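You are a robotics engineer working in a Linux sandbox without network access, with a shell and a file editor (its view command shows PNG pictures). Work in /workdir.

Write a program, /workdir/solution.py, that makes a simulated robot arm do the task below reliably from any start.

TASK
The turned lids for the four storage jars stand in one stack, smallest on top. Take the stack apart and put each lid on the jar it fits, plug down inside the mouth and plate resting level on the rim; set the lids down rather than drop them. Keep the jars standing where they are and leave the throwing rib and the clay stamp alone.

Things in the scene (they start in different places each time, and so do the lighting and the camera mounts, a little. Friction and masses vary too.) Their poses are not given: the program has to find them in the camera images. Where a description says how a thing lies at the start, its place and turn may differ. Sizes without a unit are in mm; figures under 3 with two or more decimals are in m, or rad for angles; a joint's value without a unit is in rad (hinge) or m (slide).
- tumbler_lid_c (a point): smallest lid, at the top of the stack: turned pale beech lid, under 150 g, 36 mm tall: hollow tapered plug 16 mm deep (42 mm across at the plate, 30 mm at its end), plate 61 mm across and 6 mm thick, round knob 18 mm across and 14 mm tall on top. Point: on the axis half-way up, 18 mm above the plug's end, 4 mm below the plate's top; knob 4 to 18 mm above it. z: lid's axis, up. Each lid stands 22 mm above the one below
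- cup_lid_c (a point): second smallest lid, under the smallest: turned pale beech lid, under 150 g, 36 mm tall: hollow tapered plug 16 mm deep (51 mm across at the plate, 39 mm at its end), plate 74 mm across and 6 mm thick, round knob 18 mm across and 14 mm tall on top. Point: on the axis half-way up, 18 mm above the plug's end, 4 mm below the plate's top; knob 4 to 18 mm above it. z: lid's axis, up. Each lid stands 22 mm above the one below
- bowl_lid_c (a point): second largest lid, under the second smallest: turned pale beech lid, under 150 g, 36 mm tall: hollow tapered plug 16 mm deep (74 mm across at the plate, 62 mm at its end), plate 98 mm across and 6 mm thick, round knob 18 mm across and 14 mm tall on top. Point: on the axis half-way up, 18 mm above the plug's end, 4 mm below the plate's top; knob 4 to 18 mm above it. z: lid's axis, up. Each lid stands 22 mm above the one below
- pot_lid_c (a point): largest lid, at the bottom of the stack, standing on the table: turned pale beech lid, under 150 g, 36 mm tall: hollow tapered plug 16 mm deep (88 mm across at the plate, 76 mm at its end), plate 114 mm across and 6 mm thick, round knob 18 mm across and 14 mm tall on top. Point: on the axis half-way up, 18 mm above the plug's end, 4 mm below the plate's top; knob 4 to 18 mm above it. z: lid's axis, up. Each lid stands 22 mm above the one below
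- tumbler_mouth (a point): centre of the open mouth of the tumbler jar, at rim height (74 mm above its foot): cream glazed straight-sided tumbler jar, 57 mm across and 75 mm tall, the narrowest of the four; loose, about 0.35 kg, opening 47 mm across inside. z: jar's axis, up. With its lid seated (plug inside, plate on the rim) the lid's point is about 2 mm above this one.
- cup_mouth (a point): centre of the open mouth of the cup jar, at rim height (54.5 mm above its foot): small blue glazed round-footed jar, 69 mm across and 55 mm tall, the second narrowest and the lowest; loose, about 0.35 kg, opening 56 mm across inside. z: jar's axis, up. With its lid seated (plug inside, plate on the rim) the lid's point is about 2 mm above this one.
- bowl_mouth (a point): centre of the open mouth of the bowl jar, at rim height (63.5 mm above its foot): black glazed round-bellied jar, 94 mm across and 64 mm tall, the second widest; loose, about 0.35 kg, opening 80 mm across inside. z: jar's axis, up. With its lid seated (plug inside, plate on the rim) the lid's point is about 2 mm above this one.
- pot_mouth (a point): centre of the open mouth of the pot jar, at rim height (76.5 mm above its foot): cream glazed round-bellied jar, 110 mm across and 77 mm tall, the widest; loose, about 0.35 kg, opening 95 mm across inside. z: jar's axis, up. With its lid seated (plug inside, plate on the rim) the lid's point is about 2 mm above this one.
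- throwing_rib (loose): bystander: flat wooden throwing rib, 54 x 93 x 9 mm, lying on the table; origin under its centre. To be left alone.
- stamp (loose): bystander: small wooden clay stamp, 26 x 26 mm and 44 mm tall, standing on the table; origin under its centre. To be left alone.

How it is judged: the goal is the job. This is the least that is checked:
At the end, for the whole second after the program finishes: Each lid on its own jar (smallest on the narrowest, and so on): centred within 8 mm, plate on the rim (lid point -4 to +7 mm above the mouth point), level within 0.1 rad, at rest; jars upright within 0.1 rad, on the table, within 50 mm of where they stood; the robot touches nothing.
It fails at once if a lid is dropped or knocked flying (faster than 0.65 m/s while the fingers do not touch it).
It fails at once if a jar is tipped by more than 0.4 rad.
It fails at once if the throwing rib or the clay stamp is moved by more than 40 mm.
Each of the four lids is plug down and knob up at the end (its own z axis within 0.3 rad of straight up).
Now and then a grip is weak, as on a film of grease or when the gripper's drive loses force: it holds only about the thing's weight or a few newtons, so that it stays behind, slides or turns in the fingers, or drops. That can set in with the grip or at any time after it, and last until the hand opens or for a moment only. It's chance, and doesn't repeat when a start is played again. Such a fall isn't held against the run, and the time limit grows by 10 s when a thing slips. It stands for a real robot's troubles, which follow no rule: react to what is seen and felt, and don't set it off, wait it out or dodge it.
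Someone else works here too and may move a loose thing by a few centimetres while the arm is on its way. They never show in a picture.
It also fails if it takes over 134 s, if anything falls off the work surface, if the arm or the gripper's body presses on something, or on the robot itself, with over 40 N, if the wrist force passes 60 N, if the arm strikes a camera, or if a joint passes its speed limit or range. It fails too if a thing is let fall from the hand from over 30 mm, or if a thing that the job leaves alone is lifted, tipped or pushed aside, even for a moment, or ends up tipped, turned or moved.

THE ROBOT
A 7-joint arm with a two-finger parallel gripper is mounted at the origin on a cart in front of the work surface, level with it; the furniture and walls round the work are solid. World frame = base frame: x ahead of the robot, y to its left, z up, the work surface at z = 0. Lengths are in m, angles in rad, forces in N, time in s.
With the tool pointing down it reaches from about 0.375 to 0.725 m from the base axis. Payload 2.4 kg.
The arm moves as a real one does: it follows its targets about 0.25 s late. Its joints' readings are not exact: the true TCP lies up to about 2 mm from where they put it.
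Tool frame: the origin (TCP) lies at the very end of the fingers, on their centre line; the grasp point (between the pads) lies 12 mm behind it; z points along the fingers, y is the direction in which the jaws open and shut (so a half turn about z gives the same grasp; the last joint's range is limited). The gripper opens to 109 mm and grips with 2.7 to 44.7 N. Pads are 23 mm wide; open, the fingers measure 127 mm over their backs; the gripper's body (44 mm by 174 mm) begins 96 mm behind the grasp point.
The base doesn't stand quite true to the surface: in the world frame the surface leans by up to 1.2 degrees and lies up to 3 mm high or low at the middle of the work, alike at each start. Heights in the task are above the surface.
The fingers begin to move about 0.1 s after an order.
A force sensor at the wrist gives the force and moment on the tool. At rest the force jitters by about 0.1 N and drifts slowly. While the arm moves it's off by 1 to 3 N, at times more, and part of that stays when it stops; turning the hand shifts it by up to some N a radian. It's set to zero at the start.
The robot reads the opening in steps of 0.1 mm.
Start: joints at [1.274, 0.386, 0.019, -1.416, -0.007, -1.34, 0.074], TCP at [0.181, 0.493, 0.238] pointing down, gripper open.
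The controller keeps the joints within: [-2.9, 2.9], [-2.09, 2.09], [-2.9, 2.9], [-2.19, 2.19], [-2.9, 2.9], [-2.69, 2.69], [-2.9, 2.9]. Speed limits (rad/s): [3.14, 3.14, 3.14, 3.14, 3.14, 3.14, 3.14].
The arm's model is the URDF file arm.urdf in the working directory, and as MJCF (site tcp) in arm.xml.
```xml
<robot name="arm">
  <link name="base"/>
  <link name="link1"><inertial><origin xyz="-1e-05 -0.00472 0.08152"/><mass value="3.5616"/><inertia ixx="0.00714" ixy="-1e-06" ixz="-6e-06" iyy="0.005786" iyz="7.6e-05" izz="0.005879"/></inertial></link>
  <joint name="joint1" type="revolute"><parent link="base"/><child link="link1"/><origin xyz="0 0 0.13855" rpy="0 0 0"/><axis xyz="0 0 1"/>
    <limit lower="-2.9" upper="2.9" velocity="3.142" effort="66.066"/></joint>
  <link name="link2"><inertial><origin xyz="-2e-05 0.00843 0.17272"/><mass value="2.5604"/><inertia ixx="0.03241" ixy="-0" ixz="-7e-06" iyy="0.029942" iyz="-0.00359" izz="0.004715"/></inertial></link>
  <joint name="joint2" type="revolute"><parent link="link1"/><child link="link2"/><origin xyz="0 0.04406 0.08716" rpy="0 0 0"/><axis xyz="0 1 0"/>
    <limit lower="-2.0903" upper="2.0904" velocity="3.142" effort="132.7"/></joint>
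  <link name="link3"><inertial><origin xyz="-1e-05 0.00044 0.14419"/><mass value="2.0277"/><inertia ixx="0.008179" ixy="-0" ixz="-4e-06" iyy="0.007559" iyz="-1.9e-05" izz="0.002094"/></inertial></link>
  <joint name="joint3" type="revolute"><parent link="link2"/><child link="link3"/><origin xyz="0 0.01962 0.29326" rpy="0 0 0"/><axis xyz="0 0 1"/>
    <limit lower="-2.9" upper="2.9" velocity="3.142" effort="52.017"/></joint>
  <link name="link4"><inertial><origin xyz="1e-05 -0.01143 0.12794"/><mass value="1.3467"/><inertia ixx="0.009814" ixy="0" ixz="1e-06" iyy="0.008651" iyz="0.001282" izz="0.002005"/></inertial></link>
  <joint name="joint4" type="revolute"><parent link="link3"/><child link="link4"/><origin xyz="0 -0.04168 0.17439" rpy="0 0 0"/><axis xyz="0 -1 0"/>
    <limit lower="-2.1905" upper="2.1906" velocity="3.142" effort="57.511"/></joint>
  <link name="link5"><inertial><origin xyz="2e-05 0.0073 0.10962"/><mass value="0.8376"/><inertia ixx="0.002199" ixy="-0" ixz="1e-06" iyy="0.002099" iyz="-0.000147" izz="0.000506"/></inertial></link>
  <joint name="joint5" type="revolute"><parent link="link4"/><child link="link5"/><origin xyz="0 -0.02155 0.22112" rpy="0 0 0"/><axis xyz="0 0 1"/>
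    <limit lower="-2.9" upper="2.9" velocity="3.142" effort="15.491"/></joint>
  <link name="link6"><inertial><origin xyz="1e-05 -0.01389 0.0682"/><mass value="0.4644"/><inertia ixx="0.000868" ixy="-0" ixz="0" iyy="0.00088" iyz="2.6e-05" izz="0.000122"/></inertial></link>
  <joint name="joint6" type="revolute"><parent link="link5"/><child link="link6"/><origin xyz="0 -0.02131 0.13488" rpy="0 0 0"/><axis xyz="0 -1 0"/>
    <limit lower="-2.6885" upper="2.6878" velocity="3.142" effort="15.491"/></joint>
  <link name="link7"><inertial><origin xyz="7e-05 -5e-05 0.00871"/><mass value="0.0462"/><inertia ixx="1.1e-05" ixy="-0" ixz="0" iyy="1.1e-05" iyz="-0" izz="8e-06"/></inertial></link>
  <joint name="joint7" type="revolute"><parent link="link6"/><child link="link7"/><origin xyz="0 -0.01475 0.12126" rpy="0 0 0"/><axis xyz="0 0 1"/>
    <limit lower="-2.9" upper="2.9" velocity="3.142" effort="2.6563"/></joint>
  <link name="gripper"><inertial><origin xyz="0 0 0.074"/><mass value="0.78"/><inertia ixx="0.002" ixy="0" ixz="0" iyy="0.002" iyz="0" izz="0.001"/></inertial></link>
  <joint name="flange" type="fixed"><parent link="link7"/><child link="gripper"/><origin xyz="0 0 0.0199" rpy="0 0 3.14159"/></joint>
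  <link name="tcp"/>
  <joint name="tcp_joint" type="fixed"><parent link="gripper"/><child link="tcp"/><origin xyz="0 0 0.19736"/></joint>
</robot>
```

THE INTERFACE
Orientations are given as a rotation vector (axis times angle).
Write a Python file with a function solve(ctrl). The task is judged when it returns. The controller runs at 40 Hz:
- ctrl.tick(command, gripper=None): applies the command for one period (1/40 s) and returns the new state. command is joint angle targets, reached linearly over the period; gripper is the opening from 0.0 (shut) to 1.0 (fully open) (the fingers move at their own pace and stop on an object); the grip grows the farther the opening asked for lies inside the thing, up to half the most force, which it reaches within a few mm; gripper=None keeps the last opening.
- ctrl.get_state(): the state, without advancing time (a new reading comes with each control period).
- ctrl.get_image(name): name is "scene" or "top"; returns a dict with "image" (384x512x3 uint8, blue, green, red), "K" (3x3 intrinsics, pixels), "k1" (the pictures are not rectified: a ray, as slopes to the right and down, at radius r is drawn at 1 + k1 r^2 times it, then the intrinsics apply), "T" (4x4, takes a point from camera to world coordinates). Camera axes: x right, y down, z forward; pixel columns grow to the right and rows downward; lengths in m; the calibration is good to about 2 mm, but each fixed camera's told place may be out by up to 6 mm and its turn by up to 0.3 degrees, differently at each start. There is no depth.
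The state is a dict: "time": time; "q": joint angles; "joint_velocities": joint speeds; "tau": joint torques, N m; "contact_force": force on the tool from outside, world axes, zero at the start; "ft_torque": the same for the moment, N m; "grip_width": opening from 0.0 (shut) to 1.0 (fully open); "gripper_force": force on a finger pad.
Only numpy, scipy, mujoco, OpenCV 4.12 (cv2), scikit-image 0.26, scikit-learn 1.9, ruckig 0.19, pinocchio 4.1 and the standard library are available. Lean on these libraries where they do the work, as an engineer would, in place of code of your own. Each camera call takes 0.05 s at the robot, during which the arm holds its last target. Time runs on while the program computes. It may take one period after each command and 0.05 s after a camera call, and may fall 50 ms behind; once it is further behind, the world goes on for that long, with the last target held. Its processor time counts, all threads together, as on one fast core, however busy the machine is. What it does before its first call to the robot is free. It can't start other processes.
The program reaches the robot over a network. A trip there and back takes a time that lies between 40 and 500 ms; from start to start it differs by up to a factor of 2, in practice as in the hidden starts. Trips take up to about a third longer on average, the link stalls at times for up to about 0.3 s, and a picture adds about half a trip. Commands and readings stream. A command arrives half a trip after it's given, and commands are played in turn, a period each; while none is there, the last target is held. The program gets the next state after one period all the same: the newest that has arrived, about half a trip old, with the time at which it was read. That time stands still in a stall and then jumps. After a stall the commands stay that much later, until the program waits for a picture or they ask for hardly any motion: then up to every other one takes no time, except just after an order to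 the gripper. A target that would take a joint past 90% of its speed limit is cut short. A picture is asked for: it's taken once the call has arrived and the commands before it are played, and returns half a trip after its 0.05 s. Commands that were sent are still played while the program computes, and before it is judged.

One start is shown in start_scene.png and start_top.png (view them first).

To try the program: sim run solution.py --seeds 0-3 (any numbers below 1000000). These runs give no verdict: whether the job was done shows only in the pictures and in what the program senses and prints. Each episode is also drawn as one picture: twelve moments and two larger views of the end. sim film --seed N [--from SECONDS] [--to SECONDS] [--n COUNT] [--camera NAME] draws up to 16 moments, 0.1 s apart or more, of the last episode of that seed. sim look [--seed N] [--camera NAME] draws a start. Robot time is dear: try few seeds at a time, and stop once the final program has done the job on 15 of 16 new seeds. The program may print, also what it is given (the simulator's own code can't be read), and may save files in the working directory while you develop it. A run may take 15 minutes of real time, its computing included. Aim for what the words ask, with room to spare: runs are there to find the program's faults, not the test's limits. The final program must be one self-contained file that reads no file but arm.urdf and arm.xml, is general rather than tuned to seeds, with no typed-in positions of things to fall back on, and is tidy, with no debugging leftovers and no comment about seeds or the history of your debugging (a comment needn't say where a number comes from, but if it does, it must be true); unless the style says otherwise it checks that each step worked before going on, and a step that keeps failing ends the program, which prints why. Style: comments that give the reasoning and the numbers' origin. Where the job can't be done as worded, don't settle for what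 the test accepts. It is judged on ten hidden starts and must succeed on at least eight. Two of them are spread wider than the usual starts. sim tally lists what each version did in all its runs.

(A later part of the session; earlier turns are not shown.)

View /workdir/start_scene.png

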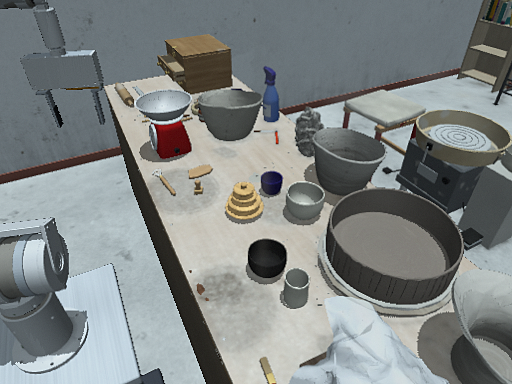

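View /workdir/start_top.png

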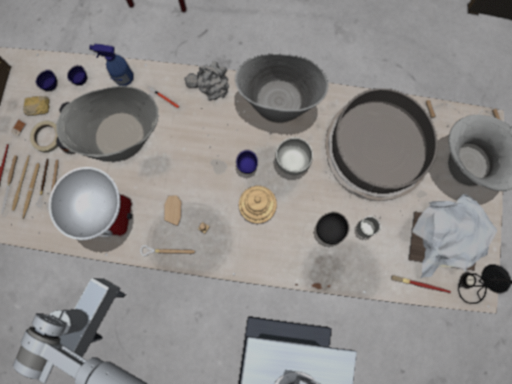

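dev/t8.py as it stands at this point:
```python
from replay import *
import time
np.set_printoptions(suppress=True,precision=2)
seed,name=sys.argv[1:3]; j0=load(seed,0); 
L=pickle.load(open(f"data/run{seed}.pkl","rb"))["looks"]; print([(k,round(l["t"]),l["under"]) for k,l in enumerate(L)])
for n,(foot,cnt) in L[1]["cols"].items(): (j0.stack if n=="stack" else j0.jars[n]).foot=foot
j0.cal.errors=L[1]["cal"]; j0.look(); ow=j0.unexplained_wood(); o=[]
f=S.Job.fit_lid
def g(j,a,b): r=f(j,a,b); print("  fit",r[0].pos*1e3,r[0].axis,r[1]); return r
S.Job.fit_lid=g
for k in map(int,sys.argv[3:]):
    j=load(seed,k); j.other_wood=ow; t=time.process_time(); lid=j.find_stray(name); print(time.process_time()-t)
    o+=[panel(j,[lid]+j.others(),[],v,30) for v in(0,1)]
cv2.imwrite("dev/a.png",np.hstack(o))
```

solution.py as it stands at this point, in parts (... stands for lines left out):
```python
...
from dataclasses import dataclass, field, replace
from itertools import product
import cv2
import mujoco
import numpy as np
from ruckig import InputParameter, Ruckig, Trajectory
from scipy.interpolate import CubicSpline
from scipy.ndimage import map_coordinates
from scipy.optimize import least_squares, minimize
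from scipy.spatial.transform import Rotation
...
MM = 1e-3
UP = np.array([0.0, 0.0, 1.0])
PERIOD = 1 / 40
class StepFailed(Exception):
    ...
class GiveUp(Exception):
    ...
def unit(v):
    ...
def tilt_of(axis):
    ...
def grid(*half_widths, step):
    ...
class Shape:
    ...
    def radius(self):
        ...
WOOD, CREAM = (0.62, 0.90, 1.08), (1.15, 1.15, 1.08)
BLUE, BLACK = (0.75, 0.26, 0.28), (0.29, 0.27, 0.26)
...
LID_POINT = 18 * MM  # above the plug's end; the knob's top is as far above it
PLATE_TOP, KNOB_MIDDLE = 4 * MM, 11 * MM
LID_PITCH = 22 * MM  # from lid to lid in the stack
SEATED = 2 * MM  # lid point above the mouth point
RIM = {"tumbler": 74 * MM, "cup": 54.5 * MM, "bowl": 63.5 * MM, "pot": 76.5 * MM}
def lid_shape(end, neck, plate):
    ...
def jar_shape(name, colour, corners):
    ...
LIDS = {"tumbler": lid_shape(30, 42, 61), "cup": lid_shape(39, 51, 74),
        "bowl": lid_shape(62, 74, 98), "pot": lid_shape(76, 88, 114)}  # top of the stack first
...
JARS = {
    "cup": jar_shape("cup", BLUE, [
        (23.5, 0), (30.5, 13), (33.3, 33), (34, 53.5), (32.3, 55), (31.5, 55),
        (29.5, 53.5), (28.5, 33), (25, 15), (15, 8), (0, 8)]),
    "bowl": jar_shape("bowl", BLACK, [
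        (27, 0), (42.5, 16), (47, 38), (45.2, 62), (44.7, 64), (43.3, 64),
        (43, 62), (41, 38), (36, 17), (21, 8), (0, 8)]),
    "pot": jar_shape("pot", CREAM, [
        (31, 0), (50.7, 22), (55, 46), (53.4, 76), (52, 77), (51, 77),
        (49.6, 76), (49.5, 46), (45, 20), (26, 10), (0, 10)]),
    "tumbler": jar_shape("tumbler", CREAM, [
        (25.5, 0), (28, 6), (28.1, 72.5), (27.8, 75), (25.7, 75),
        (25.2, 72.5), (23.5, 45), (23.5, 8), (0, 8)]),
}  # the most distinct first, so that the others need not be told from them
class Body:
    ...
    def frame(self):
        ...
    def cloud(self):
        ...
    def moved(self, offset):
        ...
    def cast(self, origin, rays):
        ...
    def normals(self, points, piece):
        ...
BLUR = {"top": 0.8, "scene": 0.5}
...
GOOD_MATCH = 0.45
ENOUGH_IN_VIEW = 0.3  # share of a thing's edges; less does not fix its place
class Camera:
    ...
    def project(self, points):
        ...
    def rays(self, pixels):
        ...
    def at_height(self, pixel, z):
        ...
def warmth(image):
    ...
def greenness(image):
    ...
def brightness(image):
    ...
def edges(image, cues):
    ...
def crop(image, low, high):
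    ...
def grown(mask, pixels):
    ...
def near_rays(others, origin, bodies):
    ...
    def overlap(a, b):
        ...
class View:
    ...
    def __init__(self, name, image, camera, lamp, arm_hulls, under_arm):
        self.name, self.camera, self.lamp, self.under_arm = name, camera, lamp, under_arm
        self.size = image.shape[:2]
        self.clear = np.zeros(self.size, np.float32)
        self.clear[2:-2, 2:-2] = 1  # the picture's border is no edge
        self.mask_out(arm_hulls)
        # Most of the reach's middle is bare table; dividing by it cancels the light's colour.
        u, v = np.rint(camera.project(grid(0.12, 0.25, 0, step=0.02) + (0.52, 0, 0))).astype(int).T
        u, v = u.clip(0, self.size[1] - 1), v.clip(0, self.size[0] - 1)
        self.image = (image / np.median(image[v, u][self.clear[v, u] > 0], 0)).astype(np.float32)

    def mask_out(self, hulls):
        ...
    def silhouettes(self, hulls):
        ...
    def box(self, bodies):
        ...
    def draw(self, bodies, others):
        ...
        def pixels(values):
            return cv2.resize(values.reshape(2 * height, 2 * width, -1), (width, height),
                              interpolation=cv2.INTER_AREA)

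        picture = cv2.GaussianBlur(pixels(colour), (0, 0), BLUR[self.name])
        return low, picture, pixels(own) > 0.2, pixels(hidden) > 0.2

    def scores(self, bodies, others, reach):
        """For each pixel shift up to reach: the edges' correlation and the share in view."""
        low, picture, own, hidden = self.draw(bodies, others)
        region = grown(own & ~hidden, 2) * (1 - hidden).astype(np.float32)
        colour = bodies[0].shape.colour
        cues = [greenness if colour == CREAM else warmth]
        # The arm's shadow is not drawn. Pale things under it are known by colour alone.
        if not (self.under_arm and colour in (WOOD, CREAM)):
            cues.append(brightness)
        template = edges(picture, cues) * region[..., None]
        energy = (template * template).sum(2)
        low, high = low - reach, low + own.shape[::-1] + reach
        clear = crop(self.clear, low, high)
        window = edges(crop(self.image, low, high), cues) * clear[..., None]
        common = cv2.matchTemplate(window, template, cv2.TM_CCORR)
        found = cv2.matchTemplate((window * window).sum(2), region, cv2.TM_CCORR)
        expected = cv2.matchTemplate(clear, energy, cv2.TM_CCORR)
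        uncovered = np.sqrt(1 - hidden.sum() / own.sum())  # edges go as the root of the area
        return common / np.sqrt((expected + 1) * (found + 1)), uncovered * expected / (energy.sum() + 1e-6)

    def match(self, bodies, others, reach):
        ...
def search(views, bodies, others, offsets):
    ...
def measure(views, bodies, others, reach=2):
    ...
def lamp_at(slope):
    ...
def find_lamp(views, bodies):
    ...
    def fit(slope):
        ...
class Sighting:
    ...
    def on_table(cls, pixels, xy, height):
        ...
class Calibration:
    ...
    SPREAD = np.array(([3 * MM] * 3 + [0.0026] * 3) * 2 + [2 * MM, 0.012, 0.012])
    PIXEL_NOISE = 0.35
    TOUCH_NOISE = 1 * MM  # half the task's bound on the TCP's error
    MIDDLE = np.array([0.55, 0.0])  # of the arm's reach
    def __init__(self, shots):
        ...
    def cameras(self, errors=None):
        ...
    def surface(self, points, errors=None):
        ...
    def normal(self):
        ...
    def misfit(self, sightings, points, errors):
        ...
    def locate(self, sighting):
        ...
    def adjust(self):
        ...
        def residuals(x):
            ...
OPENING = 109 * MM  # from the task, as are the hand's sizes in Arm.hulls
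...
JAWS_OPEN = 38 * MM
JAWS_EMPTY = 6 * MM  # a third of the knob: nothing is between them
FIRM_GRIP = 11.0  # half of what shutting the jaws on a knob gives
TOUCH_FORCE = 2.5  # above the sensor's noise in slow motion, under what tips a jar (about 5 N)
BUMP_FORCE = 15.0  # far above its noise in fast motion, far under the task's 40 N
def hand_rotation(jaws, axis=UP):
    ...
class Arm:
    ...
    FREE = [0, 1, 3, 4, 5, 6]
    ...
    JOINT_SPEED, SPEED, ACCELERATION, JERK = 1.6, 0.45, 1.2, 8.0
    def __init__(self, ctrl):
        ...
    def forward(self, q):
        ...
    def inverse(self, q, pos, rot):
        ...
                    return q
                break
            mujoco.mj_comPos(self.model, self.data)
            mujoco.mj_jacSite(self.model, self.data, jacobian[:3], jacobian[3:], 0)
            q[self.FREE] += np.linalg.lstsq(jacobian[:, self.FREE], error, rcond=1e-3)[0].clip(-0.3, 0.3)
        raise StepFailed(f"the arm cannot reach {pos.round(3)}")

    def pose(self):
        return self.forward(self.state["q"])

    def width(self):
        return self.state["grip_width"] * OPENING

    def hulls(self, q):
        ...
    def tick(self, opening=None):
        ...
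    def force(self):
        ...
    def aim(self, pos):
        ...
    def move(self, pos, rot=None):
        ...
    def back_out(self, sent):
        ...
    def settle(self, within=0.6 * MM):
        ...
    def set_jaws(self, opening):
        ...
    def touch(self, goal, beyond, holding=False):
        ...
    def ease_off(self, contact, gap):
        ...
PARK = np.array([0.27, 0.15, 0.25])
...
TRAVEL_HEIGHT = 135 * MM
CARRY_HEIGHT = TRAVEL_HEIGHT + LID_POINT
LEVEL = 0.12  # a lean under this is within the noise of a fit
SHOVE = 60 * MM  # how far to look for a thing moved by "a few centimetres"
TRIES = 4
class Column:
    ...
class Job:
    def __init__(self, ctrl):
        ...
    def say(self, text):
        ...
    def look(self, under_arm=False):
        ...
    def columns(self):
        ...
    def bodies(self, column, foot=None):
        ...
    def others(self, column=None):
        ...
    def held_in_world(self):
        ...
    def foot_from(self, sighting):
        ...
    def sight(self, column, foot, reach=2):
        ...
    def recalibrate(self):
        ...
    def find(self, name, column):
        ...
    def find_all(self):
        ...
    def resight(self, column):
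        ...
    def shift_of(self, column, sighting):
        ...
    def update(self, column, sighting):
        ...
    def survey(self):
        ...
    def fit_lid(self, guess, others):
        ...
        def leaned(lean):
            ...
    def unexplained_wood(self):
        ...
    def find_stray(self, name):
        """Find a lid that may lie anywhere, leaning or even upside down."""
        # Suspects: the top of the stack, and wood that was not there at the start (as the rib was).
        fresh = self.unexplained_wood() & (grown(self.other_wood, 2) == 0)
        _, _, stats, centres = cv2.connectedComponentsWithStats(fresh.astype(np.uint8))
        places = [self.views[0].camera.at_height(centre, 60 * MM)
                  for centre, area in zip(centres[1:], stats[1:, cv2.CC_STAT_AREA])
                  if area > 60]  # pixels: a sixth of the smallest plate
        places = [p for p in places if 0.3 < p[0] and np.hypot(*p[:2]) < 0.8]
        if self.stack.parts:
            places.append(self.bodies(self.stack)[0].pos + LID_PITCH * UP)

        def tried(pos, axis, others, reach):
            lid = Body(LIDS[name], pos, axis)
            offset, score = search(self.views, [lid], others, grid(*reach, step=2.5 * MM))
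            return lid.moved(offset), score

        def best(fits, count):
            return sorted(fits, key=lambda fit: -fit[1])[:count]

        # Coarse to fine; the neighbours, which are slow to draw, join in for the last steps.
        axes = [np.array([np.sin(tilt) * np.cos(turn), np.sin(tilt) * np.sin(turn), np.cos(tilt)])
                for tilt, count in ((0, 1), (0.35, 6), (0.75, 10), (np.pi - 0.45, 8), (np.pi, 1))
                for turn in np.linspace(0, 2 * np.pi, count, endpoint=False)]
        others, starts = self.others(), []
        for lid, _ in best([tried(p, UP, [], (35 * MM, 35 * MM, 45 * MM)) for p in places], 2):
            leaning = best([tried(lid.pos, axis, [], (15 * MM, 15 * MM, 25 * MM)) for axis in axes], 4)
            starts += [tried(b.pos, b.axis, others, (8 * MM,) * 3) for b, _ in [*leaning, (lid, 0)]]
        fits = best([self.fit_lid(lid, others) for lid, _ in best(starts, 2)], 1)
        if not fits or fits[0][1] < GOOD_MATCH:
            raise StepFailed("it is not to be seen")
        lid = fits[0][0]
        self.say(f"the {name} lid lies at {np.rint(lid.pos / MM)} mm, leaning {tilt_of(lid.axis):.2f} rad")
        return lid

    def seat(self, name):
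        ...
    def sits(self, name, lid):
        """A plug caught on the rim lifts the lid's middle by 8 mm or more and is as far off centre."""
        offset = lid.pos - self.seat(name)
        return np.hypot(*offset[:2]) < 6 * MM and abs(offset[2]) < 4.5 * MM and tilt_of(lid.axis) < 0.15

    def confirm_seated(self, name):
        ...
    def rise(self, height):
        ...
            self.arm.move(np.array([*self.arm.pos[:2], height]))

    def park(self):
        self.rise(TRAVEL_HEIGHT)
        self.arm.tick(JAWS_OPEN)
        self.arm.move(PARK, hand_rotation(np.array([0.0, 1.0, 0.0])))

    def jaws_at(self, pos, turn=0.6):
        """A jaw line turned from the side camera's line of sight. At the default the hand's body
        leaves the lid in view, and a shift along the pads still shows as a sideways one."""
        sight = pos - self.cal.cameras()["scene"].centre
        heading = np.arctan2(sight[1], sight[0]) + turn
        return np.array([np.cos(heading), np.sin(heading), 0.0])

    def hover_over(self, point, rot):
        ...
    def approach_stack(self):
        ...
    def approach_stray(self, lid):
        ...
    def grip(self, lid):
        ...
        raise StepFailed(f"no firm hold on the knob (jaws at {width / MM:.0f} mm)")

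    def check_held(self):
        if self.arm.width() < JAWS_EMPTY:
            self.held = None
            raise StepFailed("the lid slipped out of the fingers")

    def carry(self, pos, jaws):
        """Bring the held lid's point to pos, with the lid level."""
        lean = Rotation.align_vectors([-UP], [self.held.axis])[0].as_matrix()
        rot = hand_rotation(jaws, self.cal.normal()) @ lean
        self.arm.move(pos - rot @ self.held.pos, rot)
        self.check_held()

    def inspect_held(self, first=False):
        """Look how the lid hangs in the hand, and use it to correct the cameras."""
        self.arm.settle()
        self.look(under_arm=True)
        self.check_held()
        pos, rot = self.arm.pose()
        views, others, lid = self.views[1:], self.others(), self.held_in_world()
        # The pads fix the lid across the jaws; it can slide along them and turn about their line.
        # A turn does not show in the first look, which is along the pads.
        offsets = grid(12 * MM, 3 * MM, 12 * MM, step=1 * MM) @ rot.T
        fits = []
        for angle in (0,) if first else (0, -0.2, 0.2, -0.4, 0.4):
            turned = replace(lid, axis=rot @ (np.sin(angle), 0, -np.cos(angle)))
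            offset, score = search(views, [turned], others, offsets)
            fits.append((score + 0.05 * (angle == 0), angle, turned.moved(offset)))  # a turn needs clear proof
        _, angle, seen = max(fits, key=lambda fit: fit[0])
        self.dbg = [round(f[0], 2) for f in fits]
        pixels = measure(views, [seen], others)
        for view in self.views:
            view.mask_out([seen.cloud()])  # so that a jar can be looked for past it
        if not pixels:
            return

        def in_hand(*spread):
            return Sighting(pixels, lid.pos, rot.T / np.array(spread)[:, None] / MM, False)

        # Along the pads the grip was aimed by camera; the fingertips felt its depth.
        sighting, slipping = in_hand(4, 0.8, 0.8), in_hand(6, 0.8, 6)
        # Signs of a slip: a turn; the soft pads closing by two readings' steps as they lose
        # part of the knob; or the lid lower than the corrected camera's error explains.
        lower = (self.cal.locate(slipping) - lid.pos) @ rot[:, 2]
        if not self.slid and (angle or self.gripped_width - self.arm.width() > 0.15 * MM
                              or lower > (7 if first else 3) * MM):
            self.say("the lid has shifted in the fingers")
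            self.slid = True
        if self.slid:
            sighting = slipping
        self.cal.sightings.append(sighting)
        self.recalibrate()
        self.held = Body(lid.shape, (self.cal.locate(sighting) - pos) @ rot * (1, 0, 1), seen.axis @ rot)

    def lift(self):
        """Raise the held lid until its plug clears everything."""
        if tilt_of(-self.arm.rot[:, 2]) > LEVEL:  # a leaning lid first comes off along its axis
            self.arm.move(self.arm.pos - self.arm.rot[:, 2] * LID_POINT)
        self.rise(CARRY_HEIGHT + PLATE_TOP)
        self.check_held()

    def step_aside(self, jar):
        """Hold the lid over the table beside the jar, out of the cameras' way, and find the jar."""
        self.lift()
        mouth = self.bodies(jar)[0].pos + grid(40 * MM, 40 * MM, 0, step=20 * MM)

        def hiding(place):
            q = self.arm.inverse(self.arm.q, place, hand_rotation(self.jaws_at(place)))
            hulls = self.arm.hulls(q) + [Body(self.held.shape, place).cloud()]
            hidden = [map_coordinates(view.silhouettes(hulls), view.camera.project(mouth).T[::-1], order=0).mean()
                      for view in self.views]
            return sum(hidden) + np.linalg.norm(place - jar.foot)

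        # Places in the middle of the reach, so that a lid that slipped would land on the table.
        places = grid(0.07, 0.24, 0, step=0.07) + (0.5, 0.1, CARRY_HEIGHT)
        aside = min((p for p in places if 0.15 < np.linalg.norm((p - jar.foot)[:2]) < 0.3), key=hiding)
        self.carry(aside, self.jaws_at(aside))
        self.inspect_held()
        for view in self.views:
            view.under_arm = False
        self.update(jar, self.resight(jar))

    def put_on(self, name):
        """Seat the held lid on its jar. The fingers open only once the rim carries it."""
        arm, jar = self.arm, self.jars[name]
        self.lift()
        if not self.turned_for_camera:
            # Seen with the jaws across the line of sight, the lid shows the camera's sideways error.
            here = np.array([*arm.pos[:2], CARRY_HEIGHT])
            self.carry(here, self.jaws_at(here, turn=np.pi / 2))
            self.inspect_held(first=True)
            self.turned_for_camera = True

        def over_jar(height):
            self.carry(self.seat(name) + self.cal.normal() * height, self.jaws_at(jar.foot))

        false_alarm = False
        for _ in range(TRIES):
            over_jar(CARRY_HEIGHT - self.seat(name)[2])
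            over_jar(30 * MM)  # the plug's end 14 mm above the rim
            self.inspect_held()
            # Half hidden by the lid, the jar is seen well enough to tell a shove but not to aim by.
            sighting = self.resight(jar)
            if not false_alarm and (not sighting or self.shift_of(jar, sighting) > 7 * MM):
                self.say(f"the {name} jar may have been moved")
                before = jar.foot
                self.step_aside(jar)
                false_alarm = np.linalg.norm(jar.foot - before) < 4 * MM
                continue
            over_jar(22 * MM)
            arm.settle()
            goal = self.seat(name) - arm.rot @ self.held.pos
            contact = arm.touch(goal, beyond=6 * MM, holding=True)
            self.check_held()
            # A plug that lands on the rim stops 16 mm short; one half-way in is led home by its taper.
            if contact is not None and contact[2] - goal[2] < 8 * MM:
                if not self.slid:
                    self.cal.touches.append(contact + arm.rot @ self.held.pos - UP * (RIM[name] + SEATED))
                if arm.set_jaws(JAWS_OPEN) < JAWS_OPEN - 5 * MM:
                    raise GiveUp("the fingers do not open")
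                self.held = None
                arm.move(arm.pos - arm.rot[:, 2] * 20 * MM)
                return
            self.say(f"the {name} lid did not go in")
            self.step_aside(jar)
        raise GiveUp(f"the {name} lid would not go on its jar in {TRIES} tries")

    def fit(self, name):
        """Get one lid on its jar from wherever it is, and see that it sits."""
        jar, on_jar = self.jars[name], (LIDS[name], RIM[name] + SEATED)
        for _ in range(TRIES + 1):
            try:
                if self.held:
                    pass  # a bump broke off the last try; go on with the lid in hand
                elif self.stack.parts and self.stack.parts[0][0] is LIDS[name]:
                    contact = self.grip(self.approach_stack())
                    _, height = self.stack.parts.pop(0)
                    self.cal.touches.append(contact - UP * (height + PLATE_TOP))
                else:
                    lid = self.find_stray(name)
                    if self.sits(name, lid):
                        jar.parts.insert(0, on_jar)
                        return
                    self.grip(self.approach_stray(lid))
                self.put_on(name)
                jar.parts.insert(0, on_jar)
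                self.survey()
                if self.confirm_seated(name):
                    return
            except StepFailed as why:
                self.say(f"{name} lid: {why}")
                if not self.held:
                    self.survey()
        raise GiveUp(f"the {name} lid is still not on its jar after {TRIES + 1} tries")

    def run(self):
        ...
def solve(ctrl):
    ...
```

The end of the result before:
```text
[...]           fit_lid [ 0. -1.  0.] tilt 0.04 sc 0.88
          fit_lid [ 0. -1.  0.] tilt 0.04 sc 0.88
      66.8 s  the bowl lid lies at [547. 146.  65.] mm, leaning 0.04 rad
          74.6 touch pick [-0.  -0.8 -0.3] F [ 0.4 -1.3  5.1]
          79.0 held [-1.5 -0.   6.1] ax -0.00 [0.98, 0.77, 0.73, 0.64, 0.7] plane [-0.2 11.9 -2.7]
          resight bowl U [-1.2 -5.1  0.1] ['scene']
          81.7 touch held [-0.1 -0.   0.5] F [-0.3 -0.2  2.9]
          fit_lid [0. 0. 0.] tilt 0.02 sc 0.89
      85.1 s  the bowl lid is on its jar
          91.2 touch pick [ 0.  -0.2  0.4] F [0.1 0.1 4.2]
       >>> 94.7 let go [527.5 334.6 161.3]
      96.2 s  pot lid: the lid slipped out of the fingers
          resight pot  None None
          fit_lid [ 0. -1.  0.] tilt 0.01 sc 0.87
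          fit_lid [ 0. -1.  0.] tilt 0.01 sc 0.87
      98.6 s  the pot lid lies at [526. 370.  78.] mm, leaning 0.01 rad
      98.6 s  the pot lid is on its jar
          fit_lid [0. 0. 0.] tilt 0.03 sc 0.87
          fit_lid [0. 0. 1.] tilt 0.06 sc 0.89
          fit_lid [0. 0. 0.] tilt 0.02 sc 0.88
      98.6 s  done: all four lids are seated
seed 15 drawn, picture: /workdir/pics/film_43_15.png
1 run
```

```bash
cd /workdir; OMP_NUM_THREADS=1 python3 dev/t8.py 14 tumbler 3; cp dev/a.png dev/b.png;  OMP_NUM_THREADS=1 python3 - <<'E'
import pickle
print([(k,round(l["t"])) for k,l in enumerate(pickle.load(open("data/run14.pkl","rb"))["looks"])][-3:])
E
OMP_NUM_THREADS=1 python3 dev/t8.py 14 pot -1; python3 -c "
import cv2,numpy as np
cv2.imwrite('dev/a.png',np.hstack([cv2.imread('dev/b.png'),cv2.imread('dev/a.png')]))"
```

View /workdir/dev/a.png

View /workdir/pics/film_42_14.png

```text
[(0, 0, False), (1, 8, True), (2, 14, True), (3, 18, False), (4, 30, False), (5, 41, True), (6, 47, False), (7, 51, True), (8, 59, True), (9, 62, False), (10, 74, True), (11, 81, False), (12, 84, True), (13, 92, True), (14, 99, False), (15, 103, True), (16, 112, False)]
  fit [509.2  -46.92  62.47] [0.51 0.43 0.75] 0.6612819899097245
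  fit [505.2  -34.42  55.47] [-0.71  0.12  0.7 ] 0.6338927431385942
  17.9 s  the tumbler lid lies at [509. -47.  62.] mm, leaning 0.73 rad
2.202760112
[(14, 99), (15, 103), (16, 112)]
[(0, 0, False), (1, 8, True), (2, 14, True), (3, 18, False), (4, 30, False), (5, 41, True), (6, 47, False), (7, 51, True), (8, 59, True), (9, 62, False), (10, 74, True), (11, 81, False), (12, 84, True), (13, 92, True), (14, 99, False), (15, 103, True), (16, 112, False)]
  fit [437.76 185.87  47.5 ] [ 0.52 -0.73  0.44] 0.7360255178111266
  fit [437.26 185.87  47.5 ] [ 0.52 -0.73  0.44] 0.7385310166699567
 112.2 s  the pot lid lies at [437. 186.  48.] mm, leaning 1.11 rad
2.678228245
```

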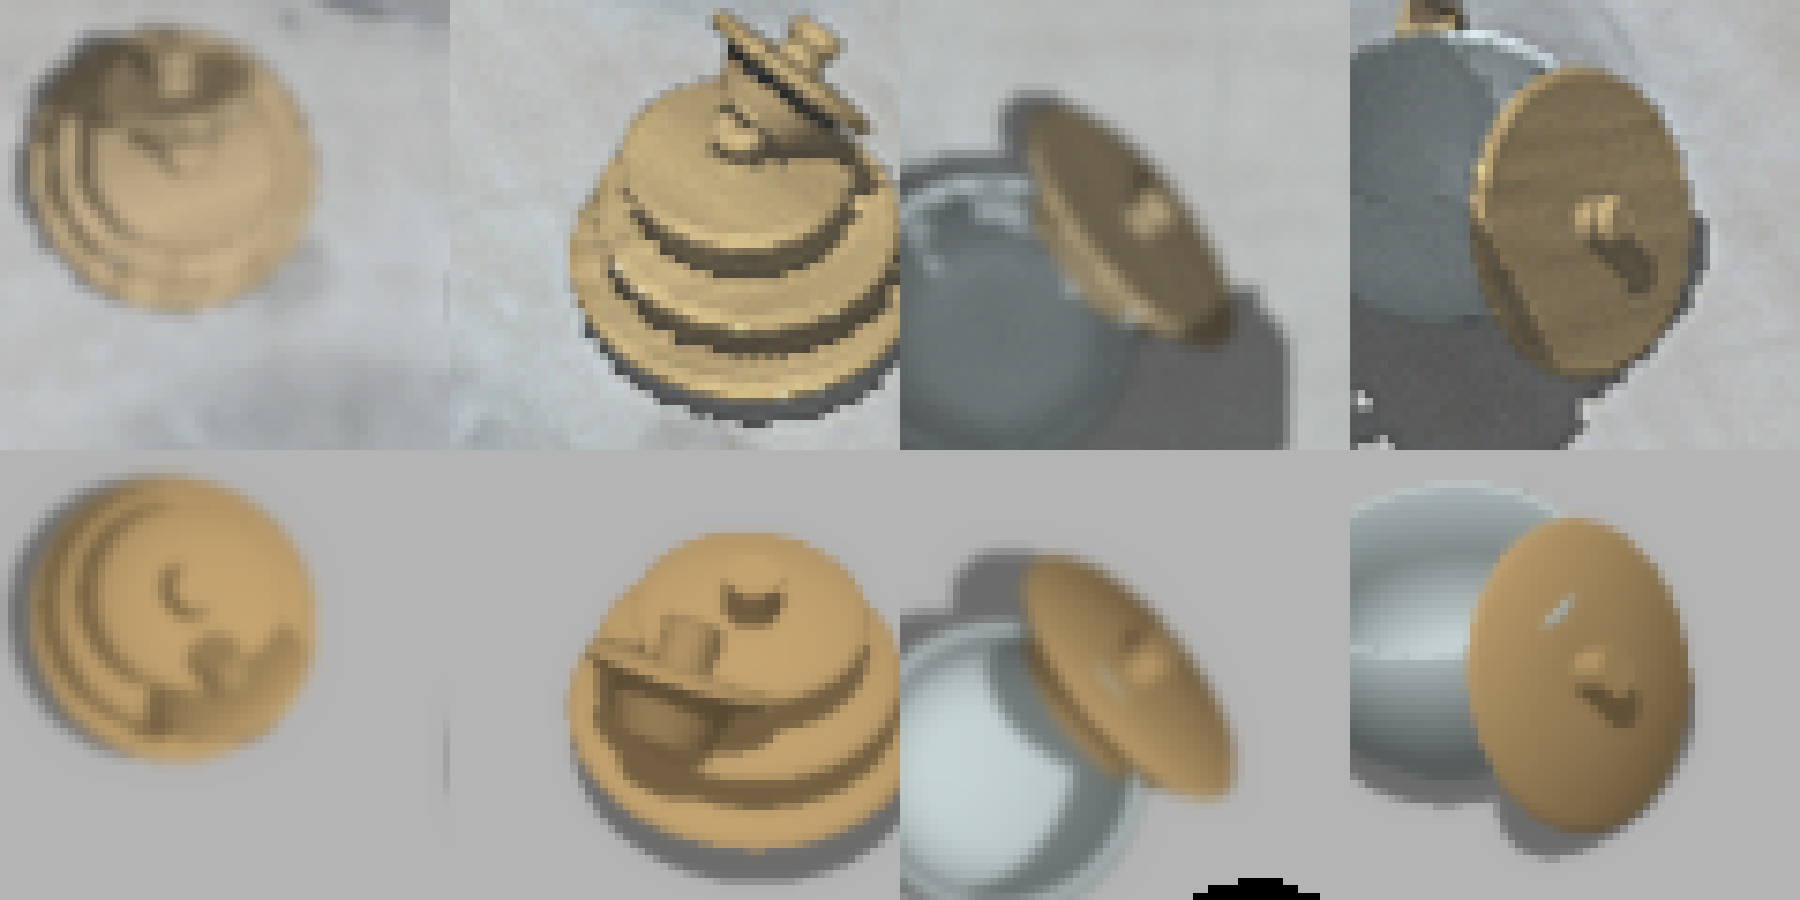

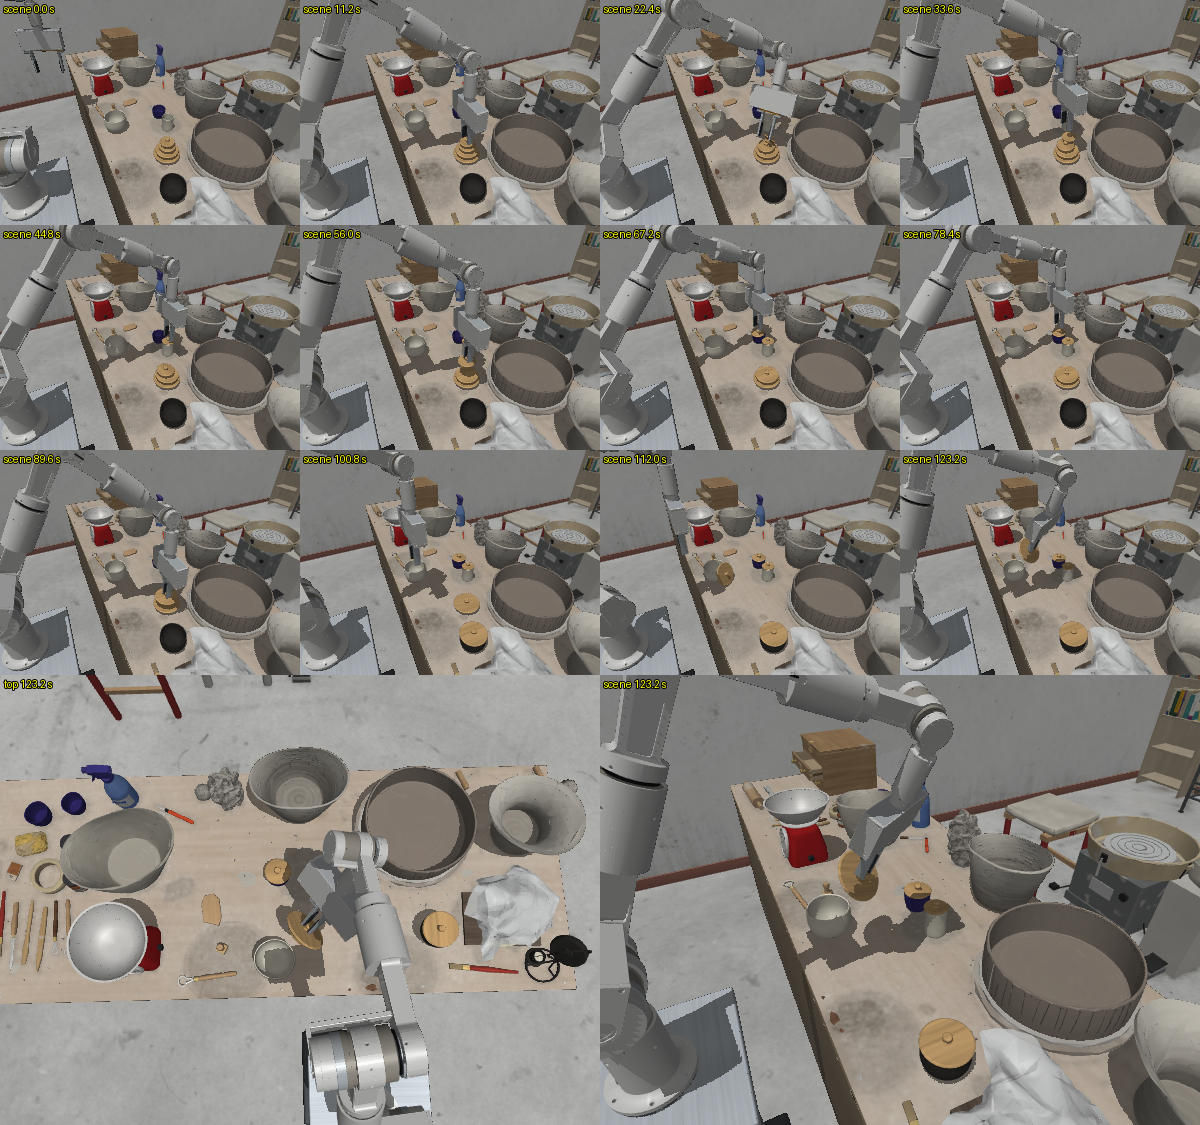

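```bash
cd /workdir; python3 - <<'E'
s=open("solution.py").read()
def rep(a,b):
    global s
    assert s.count(a)==1,(s.count(a),a)
    s=s.replace(a,b)
rep('''        self.mask_out(arm_hulls)
''','''        self.mask_out(arm_hulls)
        self.unclaimed = np.ones(self.size, np.float32)
''')
rep('''    def scores(self''','''    def claim(self, lids):
        """Edges that these known lids account for no longer speak for anything else."""
        low, picture, own, _ = self.draw(lids, [])
        high, cues = low + own.shape[::-1], (warmth, brightness)
        drawn, seen = edges(picture, cues), edges(crop(self.image, low, high), cues)
        rows, cols = np.nonzero((drawn * seen).sum(2) > 0.5 * (seen * seen).sum(2) + 0.02)
        self.unclaimed[(rows + low[1]).clip(0, self.size[0] - 1), (cols + low[0]).clip(0, self.size[1] - 1)] = 0

    def scores(self''')
rep('''cues) * clear[..., None]
''','''cues) * (clear * crop(self.unclaimed, low, high))[..., None]
''')
rep('''            places.append(self.bodies(self.stack)[0].pos + LID_PITCH * UP)
''','''            places.append(self.bodies(self.stack)[0].pos + LID_PITCH * UP)
            for view in self.views:
                view.claim(self.bodies(self.stack))
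''')
rep('''        for lid, _ in best([tried(p, UP, [], (35 * MM, 35 * MM, 45 * MM)) for p in places], 2):
            leaning = best([tried(lid.pos, axis, [], (15 * MM, 15 * MM, 25 * MM)) for axis in axes], 4)
            starts += [tried(b.pos, b.axis, others, (8 * MM,) * 3) for b, _ in [*leaning, (lid, 0)]]
''','''        for place in places:
            rough = [tried(place, axis, [], (40 * MM, 40 * MM, 45 * MM)) for axis in axes]
            starts += [tried(lid.pos, lid.axis, others, (8 * MM,) * 3) for lid, _ in rough[:1] + best(rough[1:], 4)]
''')
rep('''        places = [p for p in places if 0.3 < p[0] and np.hypot(*p[:2]) < 0.8]''','''        places = [p for p in places if 0.3 < p[0] and np.hypot(*p[:2]) < 0.8][:3]''')
rep("((0, 1), (0.35, 6), (0.75, 10), (np.pi - 0.45, 8), (np.pi, 1))","((0, 1), (0.35, 6), (0.75, 10), (1.15, 8), (np.pi - 0.45, 8), (np.pi, 1))")
rep('''        """A plug caught on the rim lifts the lid's middle by 8 mm or more and is as far off centre."""
        offset = lid.pos - self.seat(name)
        return np.hypot(*offset[:2]) < 6 * MM and abs(offset[2]) < 4.5 * MM and tilt_of(lid.axis) < 0.15''','''        """A plug caught on the rim lifts the lid's middle by about 8 mm or more, so height and
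        lean decide. A level lid at that height is centred, even if its fall has nudged the jar."""
        offset = lid.pos - self.seat(name)
        return np.hypot(*offset[:2]) < 20 * MM and abs(offset[2]) < 4 * MM and tilt_of(lid.axis) < LEVEL''')
rep('''                        jar.parts.insert(0, on_jar)
                        return
''','''                        jar.parts.insert(0, on_jar)
                        self.update(jar, self.resight(jar))
                        return
''')
rep('''    def carry(self, pos, jaws):
        """Bring the held lid's point to pos, with the lid level."""
        lean = Rotation.align_vectors([-UP], [self.held.axis])[0].as_matrix()
        rot = hand_rotation(jaws, self.cal.normal()) @ lean
        self.arm.move(pos - rot @ self.held.pos, rot)
        self.check_held()
''','''    def carry(self, pos, turn=JAWS_TURN):
        """Bring the held lid's point to pos, with the lid level."""
        lean = Rotation.align_vectors([-UP], [self.held.axis])[0].as_matrix()
        # A lid held askew needs a leaning hand, which the arm cannot do every way round.
        for extra in (0, np.pi / 2, -np.pi / 2, np.pi):
            rot = hand_rotation(self.jaws_at(pos, turn + extra), self.cal.normal()) @ lean
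            tcp = pos - rot @ self.held.pos
            if self.arm.can_reach(np.array([*tcp[:2], min(RIM.values())]), rot):
                break
        self.arm.move(tcp, rot)
        self.check_held()
''')
rep('''    def pose(self):''','''    def can_reach(self, pos, rot):
        try:
            self.inverse(self.q, pos, rot)
        except StepFailed:
            return False
        return True

    def pose(self):''')
rep('''    def jaws_at(self, pos, turn=0.6):
        """A jaw line turned from the side camera's line of sight. At the default the hand's body
        leaves the lid in view, and a shift along the pads still shows as a sideways one."""''','''    def jaws_at(self, pos, turn=JAWS_TURN):
        """A level line for the jaws, turned from the side camera's line of sight."""''')
rep('''SHOVE =''','''# With the jaws this far off the side camera's line of sight, the hand's body leaves the lid
# in view, and a shift along the pads still shows as a sideways one.
JAWS_TURN = 0.6
SHOVE =''')
rep("self.carry(aside, self.jaws_at(aside))","self.carry(aside)")
rep("self.carry(here, self.jaws_at(here, turn=np.pi / 2))","self.carry(here, turn=np.pi / 2)")
rep("self.cal.normal() * height, self.jaws_at(jar.foot))","self.cal.normal() * height)")
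rep('''        self.rise(CARRY_HEIGHT + PLATE_TOP)
''','''        self.rise(CARRY_HEIGHT + PLATE_TOP + self.held.shape.radius * np.sin(tilt_of(self.held_in_world().axis)))
''')
rep('''        for angle in (0,) if first else (0, -0.2, 0.2, -0.4, 0.4):
            turned = replace(lid, axis=rot @ (np.sin(angle), 0, -np.cos(angle)))''','''        for angle in (0,) if first else (0, -0.15, 0.15, -0.3, 0.3, -0.5, 0.5):
            turned = replace(lid, axis=Rotation.from_rotvec(angle * rot[:, 1]).apply(lid.axis))''')
rep("score + 0.05 * (angle == 0)","score + 0.03 * (angle == 0)")
open("solution.py","w").write(s)
E
export OMP_NUM_THREADS=1; python3 dev/t8.py 14 tumbler 3 4| tail -n +2; cp dev/a.png dev/b.png; python3 dev/t8.py 14 pot -1| tail -n +2; python3 dev/t8.py 14 cup 9| tail -n +2; python3 dev/t8.py 13 tumbler 3| tail -n +2; python3 dev/t8.py 15 tumbler 3| tail -n +2; python3 dev/t8.py 0 cup 6| tail -n +2
```

View /workdir/dev/b.png

```text
  fit [557.7  -24.92  87.97] [0.74 0.15 0.66] 0.6127337011241845
  fit [545.2  -28.92  81.97] [0.63 0.7  0.34] 0.38108482758702156
  17.9 s  the tumbler lid lies at [558. -25.  88.] mm, leaning 0.86 rad
3.7669293780000004
  fit [564.26  -7.65  83.93] [ 0.03 -0.04  1.  ] 0.7417375979582965
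  fit [564.26  -8.15  83.93] [ 0.04 -0.03  1.  ] 0.724459053523099
  30.1 s  the tumbler lid lies at [564.  -8.  84.] mm, leaning 0.05 rad
4.16487576
  fit [437.26 186.37  47.5 ] [ 0.51 -0.75  0.42] 0.7492282035333575
  fit [429.26 165.37  72.  ] [ 0.6  -0.79  0.14] 0.44878388941287994
 112.2 s  the pot lid lies at [437. 186.  48.] mm, leaning 1.13 rad
4.4148972660000005
  fit [636.29 229.38  56.5 ] [-0.03  0.02  1.  ] 0.8710485461244506
  fit [636.29 230.38  57.  ] [-0.01 -0.1  -1.  ] 0.7221927041050693
  61.6 s  the cup lid lies at [636. 229.  57.] mm, leaning 0.03 rad
6.294892848
  fit [622.85   3.52  21.5 ] [-0.41  0.21 -0.89] 0.8204011595039709
  fit [623.85   4.02  19.5 ] [-0.41  0.21 -0.89] 0.8197189545806542
  17.4 s  the tumbler lid lies at [623.   4.  22.] mm, leaning 2.66 rad
5.458472369000001
  fit [ 482.96 -212.34   83.5 ] [-0.1  -0.52  0.85] 0.8394010452562786
  fit [ 483.96 -212.84   81.5 ] [-0.08 -0.5   0.87] 0.8392010890327951
  18.3 s  the tumbler lid lies at [ 483. -212.   84.] mm, leaning 0.56 rad
6.117133751
  fit [593.54 215.6   61.57] [ 0.06 -0.01  1.  ] 0.6555279427476993
  fit [593.04 214.6   62.07] [ 0.05 -0.03  1.  ] 0.6827311528675821
  34.0 s  the cup lid lies at [593. 215.  62.] mm, leaning 0.06 rad
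3.108818854
```

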